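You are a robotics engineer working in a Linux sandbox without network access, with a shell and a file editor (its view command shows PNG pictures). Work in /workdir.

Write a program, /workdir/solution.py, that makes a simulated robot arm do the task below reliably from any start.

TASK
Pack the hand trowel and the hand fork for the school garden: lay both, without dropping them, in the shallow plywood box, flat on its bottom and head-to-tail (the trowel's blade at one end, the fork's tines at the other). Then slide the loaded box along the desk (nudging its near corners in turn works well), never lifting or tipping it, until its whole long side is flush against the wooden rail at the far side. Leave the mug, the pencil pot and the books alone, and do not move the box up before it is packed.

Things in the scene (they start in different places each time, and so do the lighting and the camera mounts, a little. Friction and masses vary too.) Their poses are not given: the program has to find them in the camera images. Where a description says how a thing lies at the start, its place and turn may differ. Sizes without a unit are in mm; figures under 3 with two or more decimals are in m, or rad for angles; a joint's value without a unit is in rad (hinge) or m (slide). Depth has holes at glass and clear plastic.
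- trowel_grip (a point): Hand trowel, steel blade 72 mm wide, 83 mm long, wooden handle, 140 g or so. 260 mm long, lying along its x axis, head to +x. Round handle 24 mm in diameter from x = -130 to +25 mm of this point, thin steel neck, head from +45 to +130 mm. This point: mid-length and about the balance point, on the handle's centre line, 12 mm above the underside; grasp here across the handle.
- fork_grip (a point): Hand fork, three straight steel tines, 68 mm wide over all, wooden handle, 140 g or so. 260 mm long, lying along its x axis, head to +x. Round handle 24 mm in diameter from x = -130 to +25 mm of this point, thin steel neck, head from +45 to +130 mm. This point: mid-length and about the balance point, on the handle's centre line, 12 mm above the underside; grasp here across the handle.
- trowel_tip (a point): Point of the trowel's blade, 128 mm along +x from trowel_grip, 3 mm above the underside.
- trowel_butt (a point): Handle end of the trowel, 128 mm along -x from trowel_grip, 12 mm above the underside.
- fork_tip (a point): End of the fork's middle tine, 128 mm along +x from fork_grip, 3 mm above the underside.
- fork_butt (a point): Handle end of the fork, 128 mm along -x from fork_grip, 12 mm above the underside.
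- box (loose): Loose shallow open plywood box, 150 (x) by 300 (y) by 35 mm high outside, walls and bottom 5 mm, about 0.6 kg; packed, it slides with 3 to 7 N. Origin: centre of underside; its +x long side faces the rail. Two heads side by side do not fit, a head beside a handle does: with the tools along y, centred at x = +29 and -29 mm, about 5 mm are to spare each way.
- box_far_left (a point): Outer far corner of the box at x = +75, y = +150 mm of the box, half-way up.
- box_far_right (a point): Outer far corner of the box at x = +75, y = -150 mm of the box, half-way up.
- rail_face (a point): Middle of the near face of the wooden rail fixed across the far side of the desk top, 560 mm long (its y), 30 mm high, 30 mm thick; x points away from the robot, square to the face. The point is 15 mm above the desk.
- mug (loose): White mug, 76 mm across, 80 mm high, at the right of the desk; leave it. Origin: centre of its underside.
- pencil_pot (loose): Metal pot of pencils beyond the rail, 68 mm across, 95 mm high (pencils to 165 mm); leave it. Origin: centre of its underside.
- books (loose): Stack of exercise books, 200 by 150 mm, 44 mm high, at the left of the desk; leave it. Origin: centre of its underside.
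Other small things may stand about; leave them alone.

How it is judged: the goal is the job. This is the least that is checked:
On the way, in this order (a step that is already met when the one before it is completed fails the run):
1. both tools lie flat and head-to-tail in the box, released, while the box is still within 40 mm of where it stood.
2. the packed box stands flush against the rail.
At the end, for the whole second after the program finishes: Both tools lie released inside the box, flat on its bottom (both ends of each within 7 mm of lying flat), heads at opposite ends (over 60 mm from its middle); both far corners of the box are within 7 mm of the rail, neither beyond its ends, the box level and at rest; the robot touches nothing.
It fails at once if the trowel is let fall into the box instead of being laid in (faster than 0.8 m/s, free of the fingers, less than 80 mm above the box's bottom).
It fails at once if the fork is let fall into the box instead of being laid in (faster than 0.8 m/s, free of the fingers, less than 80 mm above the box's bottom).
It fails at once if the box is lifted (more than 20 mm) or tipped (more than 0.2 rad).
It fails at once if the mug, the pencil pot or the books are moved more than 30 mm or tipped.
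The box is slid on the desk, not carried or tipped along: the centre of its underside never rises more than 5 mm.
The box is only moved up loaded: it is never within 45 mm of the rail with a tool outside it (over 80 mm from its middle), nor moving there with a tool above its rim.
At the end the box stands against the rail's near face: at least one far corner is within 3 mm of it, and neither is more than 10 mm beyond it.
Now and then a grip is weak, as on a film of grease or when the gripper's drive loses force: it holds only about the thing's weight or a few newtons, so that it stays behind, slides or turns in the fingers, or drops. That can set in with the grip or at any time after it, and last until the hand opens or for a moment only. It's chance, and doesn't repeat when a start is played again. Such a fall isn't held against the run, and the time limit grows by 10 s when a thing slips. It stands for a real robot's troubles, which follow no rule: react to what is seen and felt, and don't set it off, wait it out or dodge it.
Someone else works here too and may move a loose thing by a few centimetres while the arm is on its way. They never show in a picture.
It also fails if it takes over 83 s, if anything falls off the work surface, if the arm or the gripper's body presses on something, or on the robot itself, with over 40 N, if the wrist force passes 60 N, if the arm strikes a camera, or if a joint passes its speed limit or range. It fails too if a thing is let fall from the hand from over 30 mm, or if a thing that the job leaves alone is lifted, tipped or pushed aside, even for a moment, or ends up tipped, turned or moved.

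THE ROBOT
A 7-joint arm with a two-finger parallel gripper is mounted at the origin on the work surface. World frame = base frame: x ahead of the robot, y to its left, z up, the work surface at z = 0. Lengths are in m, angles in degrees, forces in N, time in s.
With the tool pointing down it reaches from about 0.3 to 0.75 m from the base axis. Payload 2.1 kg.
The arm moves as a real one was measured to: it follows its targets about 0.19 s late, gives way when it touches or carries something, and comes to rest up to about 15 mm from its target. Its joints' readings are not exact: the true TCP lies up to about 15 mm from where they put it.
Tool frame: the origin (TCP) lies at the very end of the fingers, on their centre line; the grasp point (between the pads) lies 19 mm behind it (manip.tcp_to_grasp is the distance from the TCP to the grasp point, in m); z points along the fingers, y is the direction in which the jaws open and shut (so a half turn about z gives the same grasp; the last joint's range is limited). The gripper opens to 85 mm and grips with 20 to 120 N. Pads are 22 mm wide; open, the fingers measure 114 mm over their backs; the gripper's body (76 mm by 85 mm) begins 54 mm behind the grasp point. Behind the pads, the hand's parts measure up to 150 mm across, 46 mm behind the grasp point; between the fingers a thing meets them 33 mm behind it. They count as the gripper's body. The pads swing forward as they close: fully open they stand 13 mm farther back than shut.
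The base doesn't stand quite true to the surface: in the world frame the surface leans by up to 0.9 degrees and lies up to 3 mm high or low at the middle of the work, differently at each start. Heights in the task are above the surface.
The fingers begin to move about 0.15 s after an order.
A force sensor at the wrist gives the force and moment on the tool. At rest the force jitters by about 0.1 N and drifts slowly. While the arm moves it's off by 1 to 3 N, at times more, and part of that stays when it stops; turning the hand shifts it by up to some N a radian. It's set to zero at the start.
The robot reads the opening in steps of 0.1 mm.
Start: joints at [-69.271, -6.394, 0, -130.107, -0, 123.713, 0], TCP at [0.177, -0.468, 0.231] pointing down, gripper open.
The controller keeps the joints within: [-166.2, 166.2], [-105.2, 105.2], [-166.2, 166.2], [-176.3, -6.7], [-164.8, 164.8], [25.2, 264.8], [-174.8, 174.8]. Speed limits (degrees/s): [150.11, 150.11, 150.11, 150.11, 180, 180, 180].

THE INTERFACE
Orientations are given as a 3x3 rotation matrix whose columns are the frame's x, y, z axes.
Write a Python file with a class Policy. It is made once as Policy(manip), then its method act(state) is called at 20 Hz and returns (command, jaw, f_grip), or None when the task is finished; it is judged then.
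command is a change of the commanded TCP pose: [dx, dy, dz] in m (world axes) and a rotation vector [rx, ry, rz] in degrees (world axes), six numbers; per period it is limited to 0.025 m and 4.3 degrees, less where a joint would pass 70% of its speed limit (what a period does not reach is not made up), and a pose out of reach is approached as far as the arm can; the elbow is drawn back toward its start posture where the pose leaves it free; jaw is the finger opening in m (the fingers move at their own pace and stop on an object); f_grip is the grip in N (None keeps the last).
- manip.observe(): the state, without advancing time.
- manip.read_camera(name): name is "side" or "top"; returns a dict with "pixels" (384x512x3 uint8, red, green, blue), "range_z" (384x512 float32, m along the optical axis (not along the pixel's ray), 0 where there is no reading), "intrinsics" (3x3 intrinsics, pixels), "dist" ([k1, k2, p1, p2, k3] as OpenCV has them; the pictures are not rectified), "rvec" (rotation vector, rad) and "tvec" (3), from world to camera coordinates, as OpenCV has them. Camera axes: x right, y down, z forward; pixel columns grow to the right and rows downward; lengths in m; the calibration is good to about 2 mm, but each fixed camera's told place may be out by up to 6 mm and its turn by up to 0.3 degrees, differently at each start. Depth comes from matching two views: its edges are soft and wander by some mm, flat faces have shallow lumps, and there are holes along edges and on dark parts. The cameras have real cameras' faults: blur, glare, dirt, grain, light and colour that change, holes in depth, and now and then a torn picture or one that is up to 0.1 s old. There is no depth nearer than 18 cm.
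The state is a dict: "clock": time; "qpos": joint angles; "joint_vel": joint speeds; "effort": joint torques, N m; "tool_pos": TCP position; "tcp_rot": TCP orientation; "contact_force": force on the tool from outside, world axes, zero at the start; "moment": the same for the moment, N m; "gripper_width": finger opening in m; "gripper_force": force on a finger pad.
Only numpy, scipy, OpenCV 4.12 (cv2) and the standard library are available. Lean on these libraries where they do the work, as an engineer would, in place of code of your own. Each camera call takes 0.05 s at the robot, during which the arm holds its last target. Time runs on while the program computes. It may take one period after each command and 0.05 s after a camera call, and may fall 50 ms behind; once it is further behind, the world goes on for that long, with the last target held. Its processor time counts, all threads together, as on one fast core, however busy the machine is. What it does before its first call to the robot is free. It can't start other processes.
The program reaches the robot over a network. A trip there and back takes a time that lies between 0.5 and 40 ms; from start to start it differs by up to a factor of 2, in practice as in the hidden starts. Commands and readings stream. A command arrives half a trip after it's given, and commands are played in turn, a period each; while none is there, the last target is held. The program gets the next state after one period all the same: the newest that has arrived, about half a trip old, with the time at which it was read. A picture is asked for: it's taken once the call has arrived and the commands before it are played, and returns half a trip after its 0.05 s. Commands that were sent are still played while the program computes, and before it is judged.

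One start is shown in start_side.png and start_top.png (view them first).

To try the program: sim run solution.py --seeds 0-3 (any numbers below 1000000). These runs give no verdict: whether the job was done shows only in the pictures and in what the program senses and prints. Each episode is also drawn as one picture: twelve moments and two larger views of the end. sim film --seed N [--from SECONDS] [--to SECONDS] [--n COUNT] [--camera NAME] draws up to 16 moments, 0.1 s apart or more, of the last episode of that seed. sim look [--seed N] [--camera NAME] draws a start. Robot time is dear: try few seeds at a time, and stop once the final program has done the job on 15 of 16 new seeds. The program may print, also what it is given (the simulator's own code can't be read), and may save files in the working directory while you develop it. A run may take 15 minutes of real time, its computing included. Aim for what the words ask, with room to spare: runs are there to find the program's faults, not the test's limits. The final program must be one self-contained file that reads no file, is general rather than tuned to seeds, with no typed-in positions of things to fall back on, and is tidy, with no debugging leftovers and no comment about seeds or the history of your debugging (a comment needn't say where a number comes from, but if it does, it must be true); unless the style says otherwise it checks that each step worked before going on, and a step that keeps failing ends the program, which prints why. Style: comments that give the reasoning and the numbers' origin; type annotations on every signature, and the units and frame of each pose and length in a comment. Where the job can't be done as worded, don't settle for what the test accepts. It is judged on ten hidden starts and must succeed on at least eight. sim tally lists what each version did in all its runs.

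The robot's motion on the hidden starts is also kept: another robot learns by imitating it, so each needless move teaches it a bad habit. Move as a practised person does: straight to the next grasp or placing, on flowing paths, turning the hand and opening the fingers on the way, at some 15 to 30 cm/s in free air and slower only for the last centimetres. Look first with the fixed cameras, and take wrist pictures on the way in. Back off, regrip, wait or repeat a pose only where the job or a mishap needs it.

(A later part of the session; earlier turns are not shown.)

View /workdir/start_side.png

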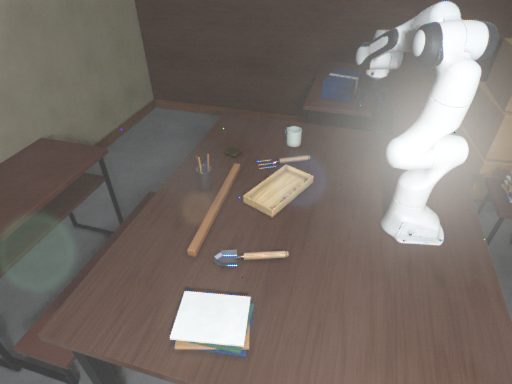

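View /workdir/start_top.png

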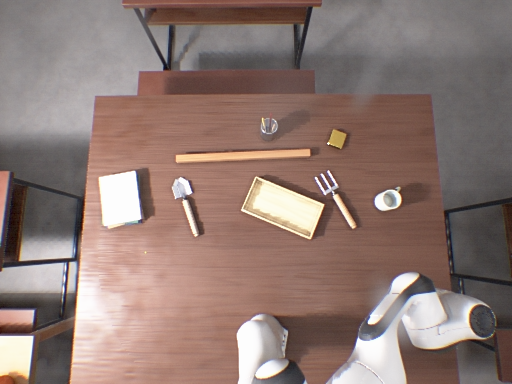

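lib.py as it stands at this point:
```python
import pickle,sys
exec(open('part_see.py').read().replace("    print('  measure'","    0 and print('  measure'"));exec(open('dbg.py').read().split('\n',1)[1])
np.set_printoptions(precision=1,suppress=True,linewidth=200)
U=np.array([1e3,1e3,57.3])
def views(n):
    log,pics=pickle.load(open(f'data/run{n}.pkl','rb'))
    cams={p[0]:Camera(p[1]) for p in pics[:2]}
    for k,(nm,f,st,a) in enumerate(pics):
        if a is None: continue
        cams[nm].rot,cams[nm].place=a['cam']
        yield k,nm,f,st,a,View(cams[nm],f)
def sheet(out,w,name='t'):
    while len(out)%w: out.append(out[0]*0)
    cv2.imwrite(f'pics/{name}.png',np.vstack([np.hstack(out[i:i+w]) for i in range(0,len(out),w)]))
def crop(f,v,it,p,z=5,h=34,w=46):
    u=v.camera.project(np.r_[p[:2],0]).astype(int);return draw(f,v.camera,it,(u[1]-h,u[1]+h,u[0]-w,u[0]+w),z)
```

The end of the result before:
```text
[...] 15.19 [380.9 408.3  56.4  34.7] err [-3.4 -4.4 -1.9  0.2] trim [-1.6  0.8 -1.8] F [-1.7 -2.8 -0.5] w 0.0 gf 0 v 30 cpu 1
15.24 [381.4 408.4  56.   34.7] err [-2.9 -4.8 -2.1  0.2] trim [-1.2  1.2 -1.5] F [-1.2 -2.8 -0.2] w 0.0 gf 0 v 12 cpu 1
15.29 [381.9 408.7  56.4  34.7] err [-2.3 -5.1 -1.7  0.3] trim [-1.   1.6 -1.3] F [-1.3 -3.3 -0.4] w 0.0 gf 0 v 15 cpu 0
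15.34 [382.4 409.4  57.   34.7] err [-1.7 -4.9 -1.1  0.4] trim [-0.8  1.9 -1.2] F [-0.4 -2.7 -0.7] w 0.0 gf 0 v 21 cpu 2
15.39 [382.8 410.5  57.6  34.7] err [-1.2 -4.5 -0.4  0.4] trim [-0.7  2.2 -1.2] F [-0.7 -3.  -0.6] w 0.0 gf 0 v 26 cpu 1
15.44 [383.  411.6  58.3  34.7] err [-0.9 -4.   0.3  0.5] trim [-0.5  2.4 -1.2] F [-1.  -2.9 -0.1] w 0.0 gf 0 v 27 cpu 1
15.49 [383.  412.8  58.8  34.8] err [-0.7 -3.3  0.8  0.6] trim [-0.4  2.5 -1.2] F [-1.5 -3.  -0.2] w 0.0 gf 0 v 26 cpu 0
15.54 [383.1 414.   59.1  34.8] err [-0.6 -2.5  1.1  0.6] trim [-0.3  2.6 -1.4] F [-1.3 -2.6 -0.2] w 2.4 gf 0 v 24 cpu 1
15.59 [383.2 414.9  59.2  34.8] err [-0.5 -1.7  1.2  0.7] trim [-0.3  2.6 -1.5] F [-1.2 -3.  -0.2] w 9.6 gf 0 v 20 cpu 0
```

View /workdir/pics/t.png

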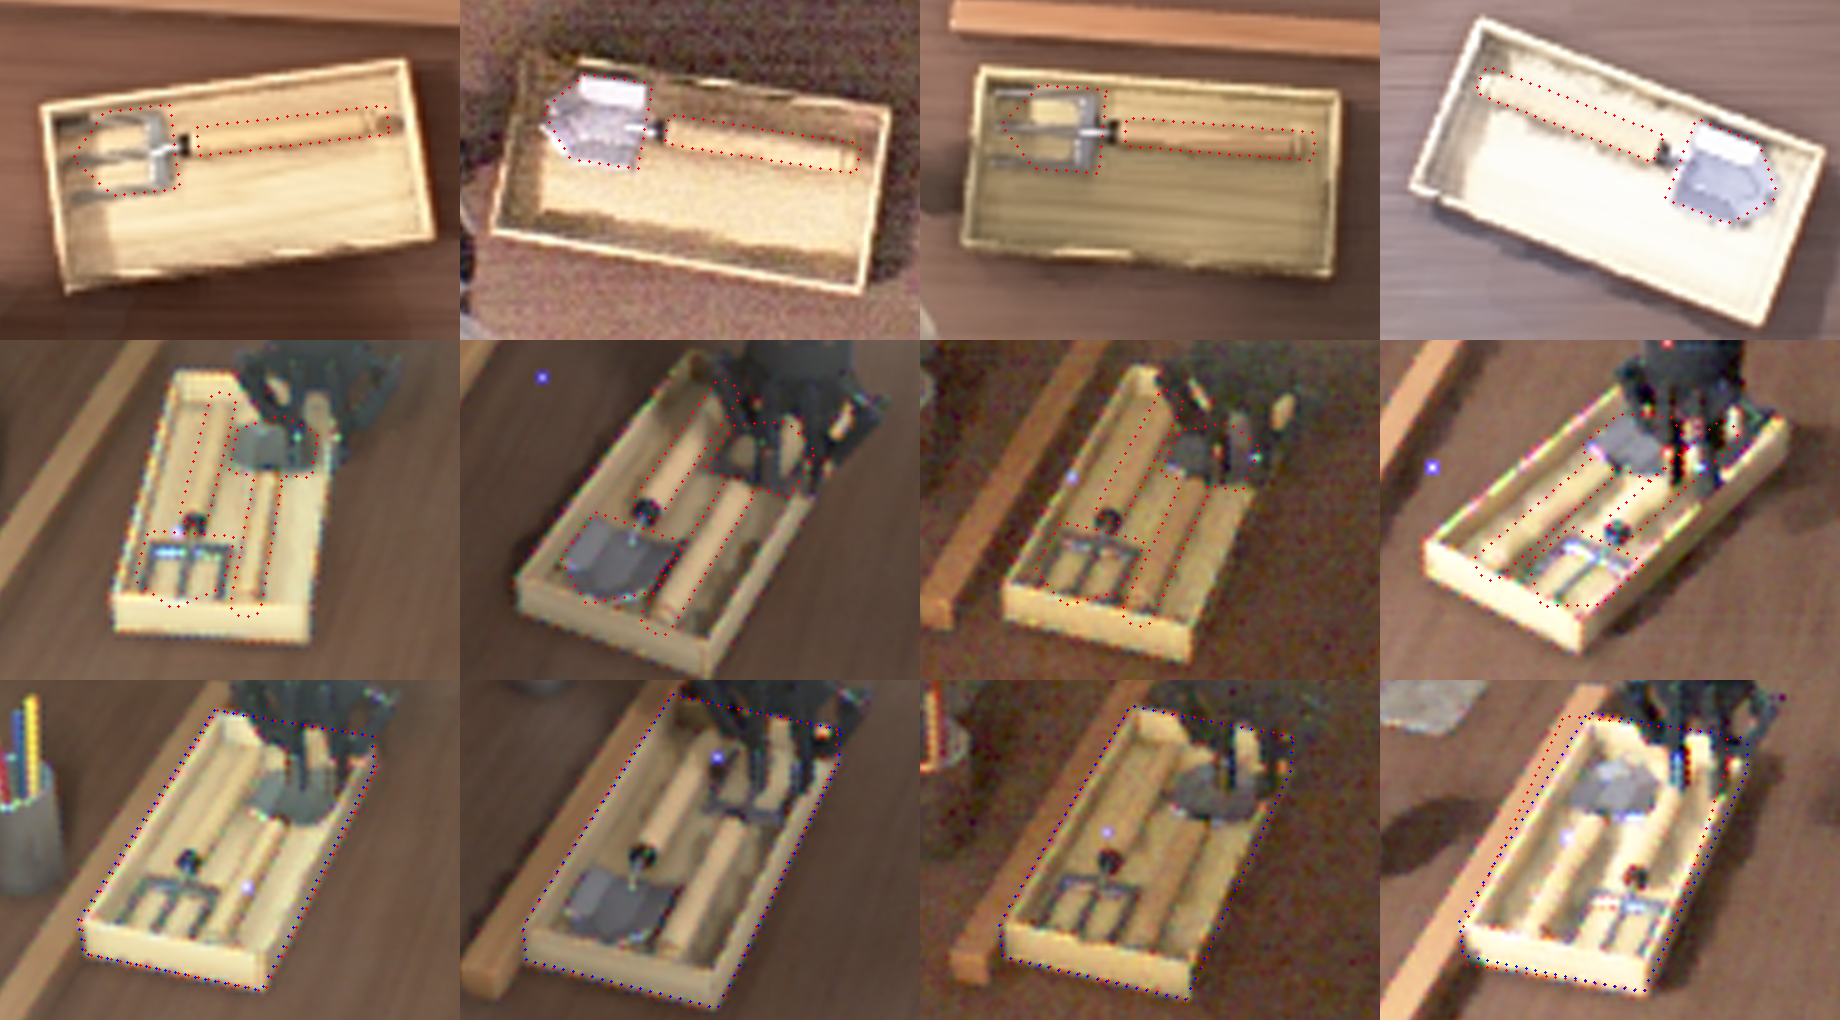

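```bash
cd /workdir; cat > t7.py <<'E'
exec(open('lib.py').read())
D=[]
for n in (4,5,6,7):
    V=list(views(n))
    for k,nm,f,st,a,v in V:
        if nm=='top' or k==V[-2][0]:
            D+=[(nm,v,Tool(*t),a['box']) for t in a['tools'] if t[1]>0]
for n,ks,sg in ((0,[7],1),(1,[5,9],1),(2,[8,13],-1),(3,[6,10,13,16,19,22],1)):
    log,pics=pickle.load(open(f'data/run{n}.pkl','rb'));c=Camera(pics[0][1]);rail=find_rail(View(c,pics[0][1]))
    for i,k in enumerate(ks):
        v=View(c,pics[k][1]);b=find_box(v,rail);b=v.fit(v.wood(),BOX_SHAPE,b,.003,.01,v.hidden).pose
        D.append(('top',v,Tool(compose(b,(.03,0,sg*1.5708)),PLY),b))
        if i: D.append(('top',v,Tool(compose(b,(-.0268,0,-sg*1.5708)),PLY),b))
H2=[np.array([(x,.012*np.cos(a),.012*(1+np.sin(a))) for x in (-.128,.033) for a in _RING])]
G2=[np.vstack([block((.05,.1),both(.034),(.002,.008)),(.13,0,.003)])]
for w in [(3,0,0,20),(3,0,0,10),(3,0,0,0),(3,1,0,10),(3,1,0,20),(2,2,0,10),(2,0,1,10),(2,1,1,10),(2,1,1,20),(0,1,0,10),(0,0,0,30),(4,2,0,10)]:
    E={'top':[],'side':[]};rng=np.random.default_rng(0)
    for nm,v,t,b in D:
        L=lambda x:np.log(x+15)
        cue=w[0]*(L(v.red)+L(v.blue)-2*L(v.green))-w[1]*L(v.green)+w[2]*(L(v.blue)-L(v.red))+w[3]*np.clip(v.height,0,TALL)
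        f=v.fit(cue,t.shape(H2+G2),t.pose+rng.uniform(-1,1,3)*(.005,.005,.04),.016,.1,v.hidden)
        e=v.fit(cue,t.shape(H2+G2),compose(t.pose,(0,0,np.pi)),.008,.03,v.hidden)
        E[nm].append(np.r_[relative(t.pose,f.pose)*U,f.match*10,e.match*10])
    print(w,*[(nm,np.mean(e,0),np.std(e,0)[:3],np.abs(e).max(0)[[0,1,2,4]],np.min(e,0)[3].round(1)) for nm,e in E.items()])
E
python t7.py | sed 's/array//g;s/np.float64//g'
```

```text
(3, 0, 0, 20) ('top', ([0.8, 1.3, 1.4, 8. , 5.4]), ([6.1, 4.8, 3.2]), ([17.5, 13.7,  8.6,  6.8]), (5.9)) ('side', ([4. , 0.5, 1.6, 7.8, 5.7]), ([9.9, 2.5, 2.3]), ([23. ,  3.6,  6.4,  6.3]), (6.4))
(3, 0, 0, 10) ('top', ([1. , 2.7, 0.4, 7. , 4.6]), ([6. , 7. , 4.5]), ([17.8, 18.7,  8.3,  6.3]), (4.2)) ('side', ([3.9, 2.4, 1.8, 6.7, 5.4]), ([7.5, 3.9, 4.5]), ([17.8,  8.4,  8.7,  6.7]), (4.4))
(3, 0, 0, 0) ('top', ([ 0.5,  5.9, -2.6,  5.9,  3.5]), ([ 6.6, 10.4,  6.1]), ([17. , 20. , 10.1,  6.3]), (3.7)) ('side', ([3.9, 2.6, 0.8, 6.8, 4.5]), ([5.8, 9.6, 4.8]), ([13.7, 16. ,  7.7,  5.7]), (4.8))
(3, 1, 0, 10) ('top', ([ 3.1,  3.8, -0.8,  6.6,  5.1]), ([ 7.1, 10.7,  5.2]), ([20.2, 20.6,  9.7,  6.4]), (5.3)) ('side', ([2.7, 4.2, 1.2, 7.5, 5.9]), ([ 7.6, 10.6,  6.4]), ([14.5, 17.8, 11.4,  7. ]), (6.6))
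(3, 1, 0, 20) ('top', ([1.3, 2.1, 1.2, 7.2, 5.6]), ([6.4, 8.6, 3.6]), ([17.8, 20. ,  6.9,  7.5]), (5.4)) ('side', ([2.9, 0.9, 0.8, 7.6, 6.3]), ([7.3, 7.4, 3.9]), ([13.9, 17.1,  8.1,  6.8]), (6.4))
(2, 2, 0, 10) ('top', ([ 6.6,  0.7, -0.2,  6.8,  5.2]), ([12.4, 11.9,  6.3]), ([25.5, 23.1, 11.3,  7.2]), (5.3)) ('side', ([3.3, 2.7, 0.2, 7.9, 6.3]), ([ 6.6, 10.5,  7.1]), ([13.4, 18.3, 11.4,  7.2]), (6.9))
(2, 0, 1, 10) ('top', ([ 0.5,  3.5, -1.1,  7.8,  4.6]), ([6.6, 6.3, 4.4]), ([23.7, 15.4,  9.6,  5.9]), (4.9)) ('side', ([2.9, 2.8, 0.7, 6.5, 4.8]), ([8.9, 5.9, 4.9]), ([14.2, 12.5, 10.2,  6. ]), (5.0))
(2, 1, 1, 10) ('top', ([ 1.9,  5.6, -2. ,  6.9,  4.9]), ([6.8, 8.2, 5.7]), ([18.4, 19.5,  9.9,  6.1]), (5.1)) ('side', ([2.5, 2.8, 0. , 7.5, 5.5]), ([8. , 9.2, 7.7]), ([14.5, 15.3, 11.4,  6.3]), (5.0))
(2, 1, 1, 20) ('top', ([2.4, 2.3, 0.7, 7.9, 5.6]), ([5.6, 5.1, 4.2]), ([17.4, 13.3,  9.9,  7.7]), (6.2)) ('side', ([2.4, 2.4, 0.9, 7.7, 6. ]), ([8.5, 7.6, 4.5]), ([14.8, 15.3,  7.7,  6.8]), (5.6))
(0, 1, 0, 10) ('top', ([ 8.5, -0.2, -1.1,  5.7,  4.8]), ([11.4, 10.3,  6. ]), ([25.7, 23.8, 11. ,  6.4]), (4.3)) ('side', ([4. , 1.4, 0.6, 7.4, 5.7]), ([5.7, 9.5, 6.5]), ([10.1, 17.5, 11.4,  6.4]), (6.1))
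(0, 0, 0, 30) ('top', ([ 2.4, -0.4, -0.4,  7. ,  4.4]), ([3.5, 6.1, 4. ]), ([ 8.6, 13.6,  7.7,  5.9]), (6.3)) ('side', ([6.4, 2. , 1.6, 7.1, 5.4]), ([17.4,  7.4,  5.3]), ([28.2, 14.3,  9.1,  6.3]), (5.2))
(4, 2, 0, 10) ('top', ([ 3.3,  2.4, -0.3,  7.1,  5.3]), ([10.3, 12.5,  5.8]), ([21.8, 23.1, 10. ,  7. ]), (5.5)) ('side', ([3.8, 3.4, 0.3, 7.8, 6.4]), ([ 6.6, 10.5,  7.3]), ([14.5, 17.8, 11.4,  7.6]), (6.6))
```

```bash
cd /workdir; python - <<'E'
s=open('t7.py').read()
s=s[:s.index('H2=')]+'''
def match(v,tool,reach,swing,W,g):
    L=lambda x:cv2.log(x+15)
    dark=-L(v.green);steel=L(v.blue)-L(v.red)+g*dark
    head=np.vstack([block([.053],(-.028,-.014,0,.014,.028),[.007]),block((.07,.085,.1),(-.031,0,.031),[.005]),[(.115,0,.003)]])
    around=np.vstack([block((.055,.07,.085,.1),both(.041),[.004]),block([.037],(-.03,-.02,.02,.03),[.004])])
    along=np.linspace(-.12,.01,8)
    terms=[(dark,np.array([(.032,0,.014)]),np.array([(.016,0,.014),(.032,.017,.01),(.032,-.017,.01)]),W[0],.6),
           (steel,head,around,W[1],.3),(np.clip(v.height,0,TALL),block(along,[0],[.018]),block(along,both(.022),[.012]),W[2],.016),
           (L(v.red)-L(v.green),block(along,both(.006),[.018]),block(along,both(.018),[.008]),W[3],.08)]
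    pose=tool.pose
    for step in (.003,.001):
        tk=lambda a,b:b*np.arange(-round(a/b),round(a/b)+1)
        mv=np.stack(np.meshgrid(tk(reach,step),tk(reach,step),tk(swing,step/.1)),-1).reshape(-1,3)
        S=[]
        for cue,a,b,w,sc in terms:
            P=tool.shape([np.vstack([a,b])])[0];px=v.camera.project(to_desk(pose,P))
            r=np.stack([v.camera.project(to_desk(pose+.01*u,P))-px for u in np.eye(3)]).reshape(3,-1)/.01
            x=sample(cv2.GaussianBlur(cue,(0,0),.6),((mv@r).reshape(len(mv),-1,2)+px).astype(np.float32))
            S.append((x[:,:len(a)].mean(1)-x[:,len(a):].mean(1))/sc)
        S=np.array(S);i=np.argmax(np.array(W)@S);pose=pose+mv[i];reach,swing=step,step/.1
    return pose,S[:,i]
for W,g in [((1,1,1,0),.3),((1,2,1,0),.3),((1,1,2,0),.3),((1,1,1,.5),.3),((1,2,1,.5),.3),((1,2,1,1),.3),((1,2,1,.5),0),((1,2,1,.5),.6),((2,2,1,.5),.3),((1,2,.5,.3),.3)]:
    E={'top':[],'side':[]};rng=np.random.default_rng(0)
    for nm,v,t,b in D:
        p,s=match(v,Tool(t.pose+rng.uniform(-1,1,3)*(.005,.005,.04),PLY),.015,.12,W,g)
        q,s2=match(v,Tool(compose(t.pose,(0,0,np.pi)),PLY),.006,.03,W,g)
        E[nm].append(np.r_[relative(t.pose,p)*U,s*10,s2*10])
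    print(W,g,*[(nm,np.mean(e,0)[:3],np.std(e,0)[:3],np.abs(e).max(0)[:3]) for nm,e in E.items()])
    if W==(1,2,1,.5) and g==.3: print(np.array(E['top']));print(np.array(E['side']))
'''
open('t8.py','w').write(s)
E
python t8.py | sed 's/array//g;s/np.float64//g'
```

```text
(1, 1, 1, 0) 0.3 ('top', ([1. , 1.3, 0.7]), ([2.9, 4. , 1.4]), ([5.7, 9.9, 3.2])) ('side', ([3.4, 0.9, 0.1]), ([3.2, 5. , 3.8]), ([8.3, 8.6, 8.2]))
(1, 2, 1, 0) 0.3 ('top', ([0.9, 1.3, 0.5]), ([3. , 3.3, 1.5]), ([ 5.9, 10.9,  3.7])) ('side', ([3.3, 0.5, 0.3]), ([3.4, 5.3, 4.1]), ([8.1, 9. , 8.8]))
(1, 1, 2, 0) 0.3 ('top', ([1. , 1.3, 0.9]), ([2.9, 3.7, 1.6]), ([5.7, 9.9, 3.3])) ('side', ([ 4. ,  0.2, -0.8]), ([3.4, 4.5, 2.6]), ([8.5, 8.6, 5.1]))
(1, 1, 1, 0.5) 0.3 ('top', ([0.9, 1.8, 0.5]), ([3. , 4.9, 1.5]), ([ 5.9, 11.9,  3.2])) ('side', ([ 3.7,  0.5, -1. ]), ([3.3, 5.2, 2.5]), ([8.3, 9.9, 4.5]))
(1, 2, 1, 0.5) 0.3 ('top', ([0.9, 1.7, 0.4]), ([3. , 4.5, 1.7]), ([ 5.9, 11.9,  3.7])) ('side', ([ 3.9,  0.2, -1. ]), ([3.1, 5.2, 2.4]), ([8.3, 9.9, 5.1]))
[[ 5.9  0.8  1.3 13.3  6.4 12.2 -0.1  3.2 -1.   2.2  1.8]
 [ 0.1  0.7 -1.7 12.   8.1 11.4 -7.2 -0.5 -0.5  4.6 -0.6]
 [ 4.   3.3  0.1 11.4  7.8 10.6  8.2  1.9  0.4  6.   2.3]
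 [-2.2 -2.2  2.4 11.5  5.5 11.3  1.9  1.7 -0.5  3.3  1.9]
 [ 2.2  2.9 -3.7  4.   6.4 12.5  7.6 -0.7 -0.3  6.   2. ]
 [ 5.3  9.3 -2.5  6.7  3.3  7.2  5.1  0.4 -1.5  4.1  0.8]
 [ 4.  11.9 -1.1 10.3  2.5  7.5  4.5 -0.7 -0.1  5.1 -1.7]
 [-2.6 -6.  -0.6  9.5  5.1 10.4  2.4  1.3 -1.1  4.4 -0.8]
 [ 2.1 -2.4  3.6 14.3  9.8 11.1 -6.6 -2.8  0.1  4.2  0. ]
 [ 0.1 -6.6  3.1 17.1  8.7 10.9 -0.5 -1.2  1.1  4.4  0.1]
 [ 1.6  7.6 -1.4 11.8  7.5  9.9 -0.4 -1.8 -1.   5.5 -0.5]
 [ 4.1  4.4 -0.9 15.1  9.3 10.   4.3  6.2 -0.5  3.2  5. ]
 [ 2.8  4.1  1.  13.7  9.  10.5 -1.3 -0.7  0.8  4.5  1.3]
 [-2.9 -1.4  1.4 20.   5.3 10.3  1.5 -0.  -1.2  5.9  4.2]
 [ 2.1  5.1  0.5 16.3  9.3  9.5  0.8 -0.6  0.6  4.7  2.3]
 [-3.1 -3.1  1.4 19.4  4.7 10.1  2.  -0.1 -1.3  5.4  5.1]
 [ 2.5  1.7  1.1 12.3  9.7 11.6 -2.7 -0.9  1.1  4.6 -0.1]
 [-3.2 -0.9  1.1 19.5  5.2 10.2  1.1 -0.3 -0.5  5.6  2.7]
 [ 2.5  1.7  1.2 12.6  9.4 11.  -3.4 -0.8  0.4  4.5  0.9]
 [-3.3 -0.2  1.3 21.3  5.5  9.8  1.9  0.2 -1.3  5.2  4.6]
 [ 2.1  5.  -0.2 14.1  8.9 10.1 -0.8 -1.   0.1  5.6  0.4]
 [-3.2  1.1  1.  18.8  5.3 10.3  1.4 -0.5 -0.4  6.2  3.3]]
[[ 8.3  1.8  0.7 10.4 10.1 12.2  5.9  2.4  0.9  7.   2.9]
 [ 6.8  3.   0.2 14.4 11.   9.   4.9  1.3  0.9  5.7  0.3]
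 [ 0.7  4.6 -2.4 10.5  9.8  8.6 -0.4 -1.8 -0.3  2.3 -0.6]
 [ 2.9  3.2  0.2  6.   6.9 10.2  8.5  2.6 -0.3  5.6 -0.3]
 [ 7.6 -6.5 -5.1  7.3  8.6 11.2  7.3  0.9  1.3 13.2  7.1]
 [ 1.5  5.9 -1.7 14.   8.4  8.5  5.6  0.9  5.   5.8  3.2]
 [-0.3 -9.9 -2.8 14.4  7.1  9.   4.1 -0.3  1.8  3.7 -0.3]
 [ 3.8 -0.8  3.1 11.7  6.4  6.8  8.6 11.3  6.4  4.7 -1.3]]
(1, 2, 1, 1) 0.3 ('top', ([0.9, 2.2, 0.1]), ([3.1, 5.3, 2.2]), ([ 6. , 12.9,  4.9])) ('side', ([ 3.8,  0.1, -0.9]), ([3.6, 5.8, 2.4]), ([ 8.6, 10.8,  4.5]))
(1, 2, 1, 0.5) 0 ('top', ([1.1, 1.6, 0.3]), ([3. , 4.6, 2.5]), ([ 5.9, 12.9,  6.5])) ('side', ([ 4.3,  1. , -0.6]), ([3.3, 4.2, 2.6]), ([8.6, 6.4, 5.1]))
(1, 2, 1, 0.5) 0.6 ('top', ([0.8, 1.9, 0.4]), ([3.2, 4.4, 2.1]), ([ 5.9, 11.9,  4.3])) ('side', ([4. , 1.6, 0.3]), ([3.3, 6.7, 4. ]), ([ 8.3, 10.4,  8.8]))
(2, 2, 1, 0.5) 0.3 ('top', ([1. , 2. , 0.4]), ([2.9, 5.3, 1.8]), ([ 5.9, 11.9,  4.2])) ('side', ([ 3.8,  0.4, -0.9]), ([3.3, 5. , 2.3]), ([8.3, 9.9, 4.5]))
(1, 2, 0.5, 0.3) 0.3 ('top', ([ 0.9,  2.2, -0. ]), ([3. , 5.2, 2.2]), ([ 5.9, 12.9,  4.3])) ('side', ([ 3.6, -0.2, -0.7]), ([3.2, 5. , 2.5]), ([8.1, 9.9, 5.1]))
```

```bash
cd /workdir; python - <<'E'
s=open('t8.py').read()
s=s[:s.index('for W,g in')]+'''
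out=[]
for nm,v,t,b in [d for d in D if d[0]=='top'][3:15]:
    p,s=match(v,t,.015,.12,(1,2,1,0),.3)
    f=dict(pixels=np.dstack([v.red,v.green,v.blue]).astype(np.uint8))
    out.append(crop(f,v,[(t.shape(HANDLE_SHAPE+HEAD_SHAPE),p,(0,0,255)),(BOX_SHAPE,b,(255,0,0))],b))
sheet(out,4)
'''
exec(s)
E
```

View /workdir/pics/t.png

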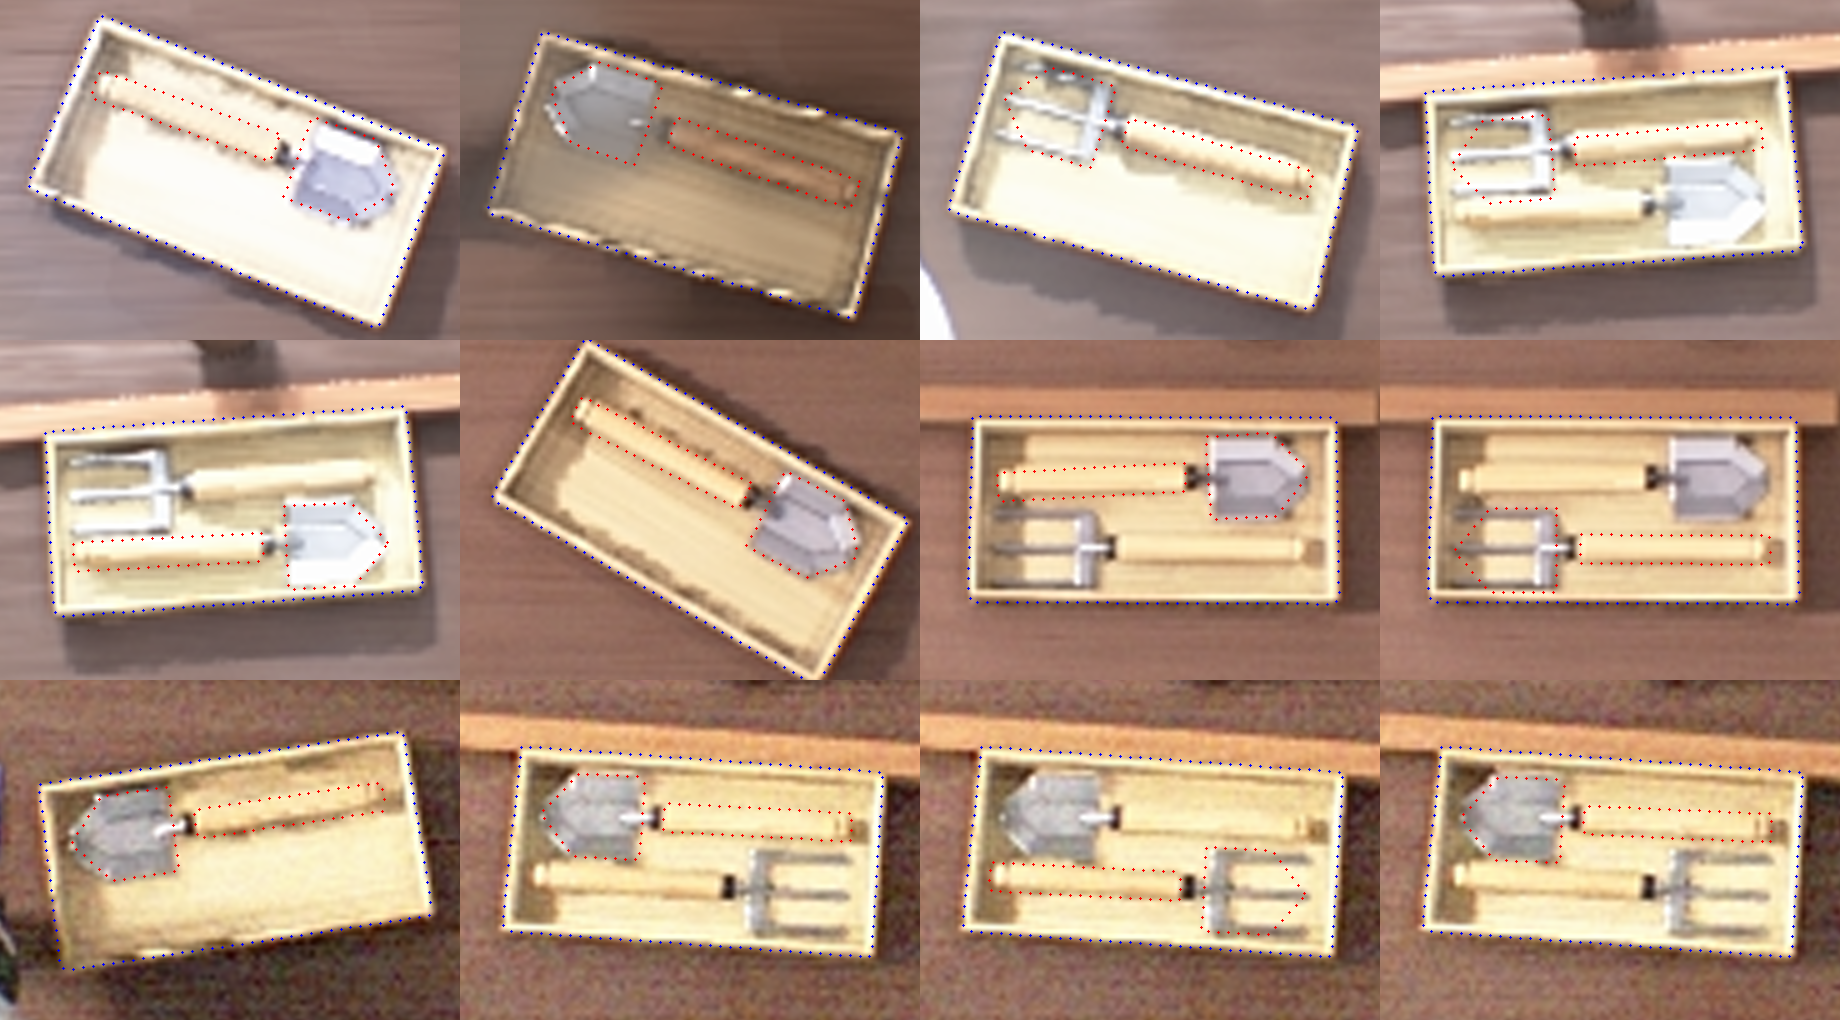

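```bash
cd /workdir; cat > t9.py <<'E'
exec(open('lib.py').read())
out=[]
for n,ks in ((1,(3,6,7)),(5,(3,6,7))):
  log,pics=pickle.load(open(f'data/run{n}.pkl','rb'));c=Camera(pics[1][1])
  for k in ks:
    nm,f,st,a=pics[k];v=View(c,f);b=v.fit(v.wood(),BOX_SHAPE,a['box'],.03,.1,v.hidden)
    p=a['level']@(st['tool_pos']-AREA_MIDDLE)+AREA_MIDDLE+a['offset'];yaw=np.arctan2(st['tcp_rot'][1,0],st['tcp_rot'][0,0])
    sh=[x+(0,0,p[2]) for x in hand_shape(st['gripper_width'])];h=v.fit(v.gripper(),sh,[p[0],p[1],yaw],.016,0,v.cover([WRIST+p]))
    print(b.pose*U,relative(b.pose,h.pose)*U)
    out.append(crop(f,v,[(sh,h.pose,(0,255,0)),(BOX_SHAPE,b.pose,(255,0,0))],b.pose+(0,-.07,0),7,50,44))
sheet(out,3)
E
python t9.py
```

View /workdir/pics/t.png

```text
[467.8  10.2 -16.9] [25.  -8.2 89.3]
[469.2  10.9 -16.9] [-25.   -0.4 -88.9]
[467.2  10.3 -18.5] [-69.1  -3.9 -88.2]
[460.6  89.7  -9. ] [ 21.   -9.6 -91.4]
[460.5  91.   -8.8] [-27.5  -1.  -88.9]
[460.5  91.   -8.8] [-70.9  -1.2 -90. ]
```

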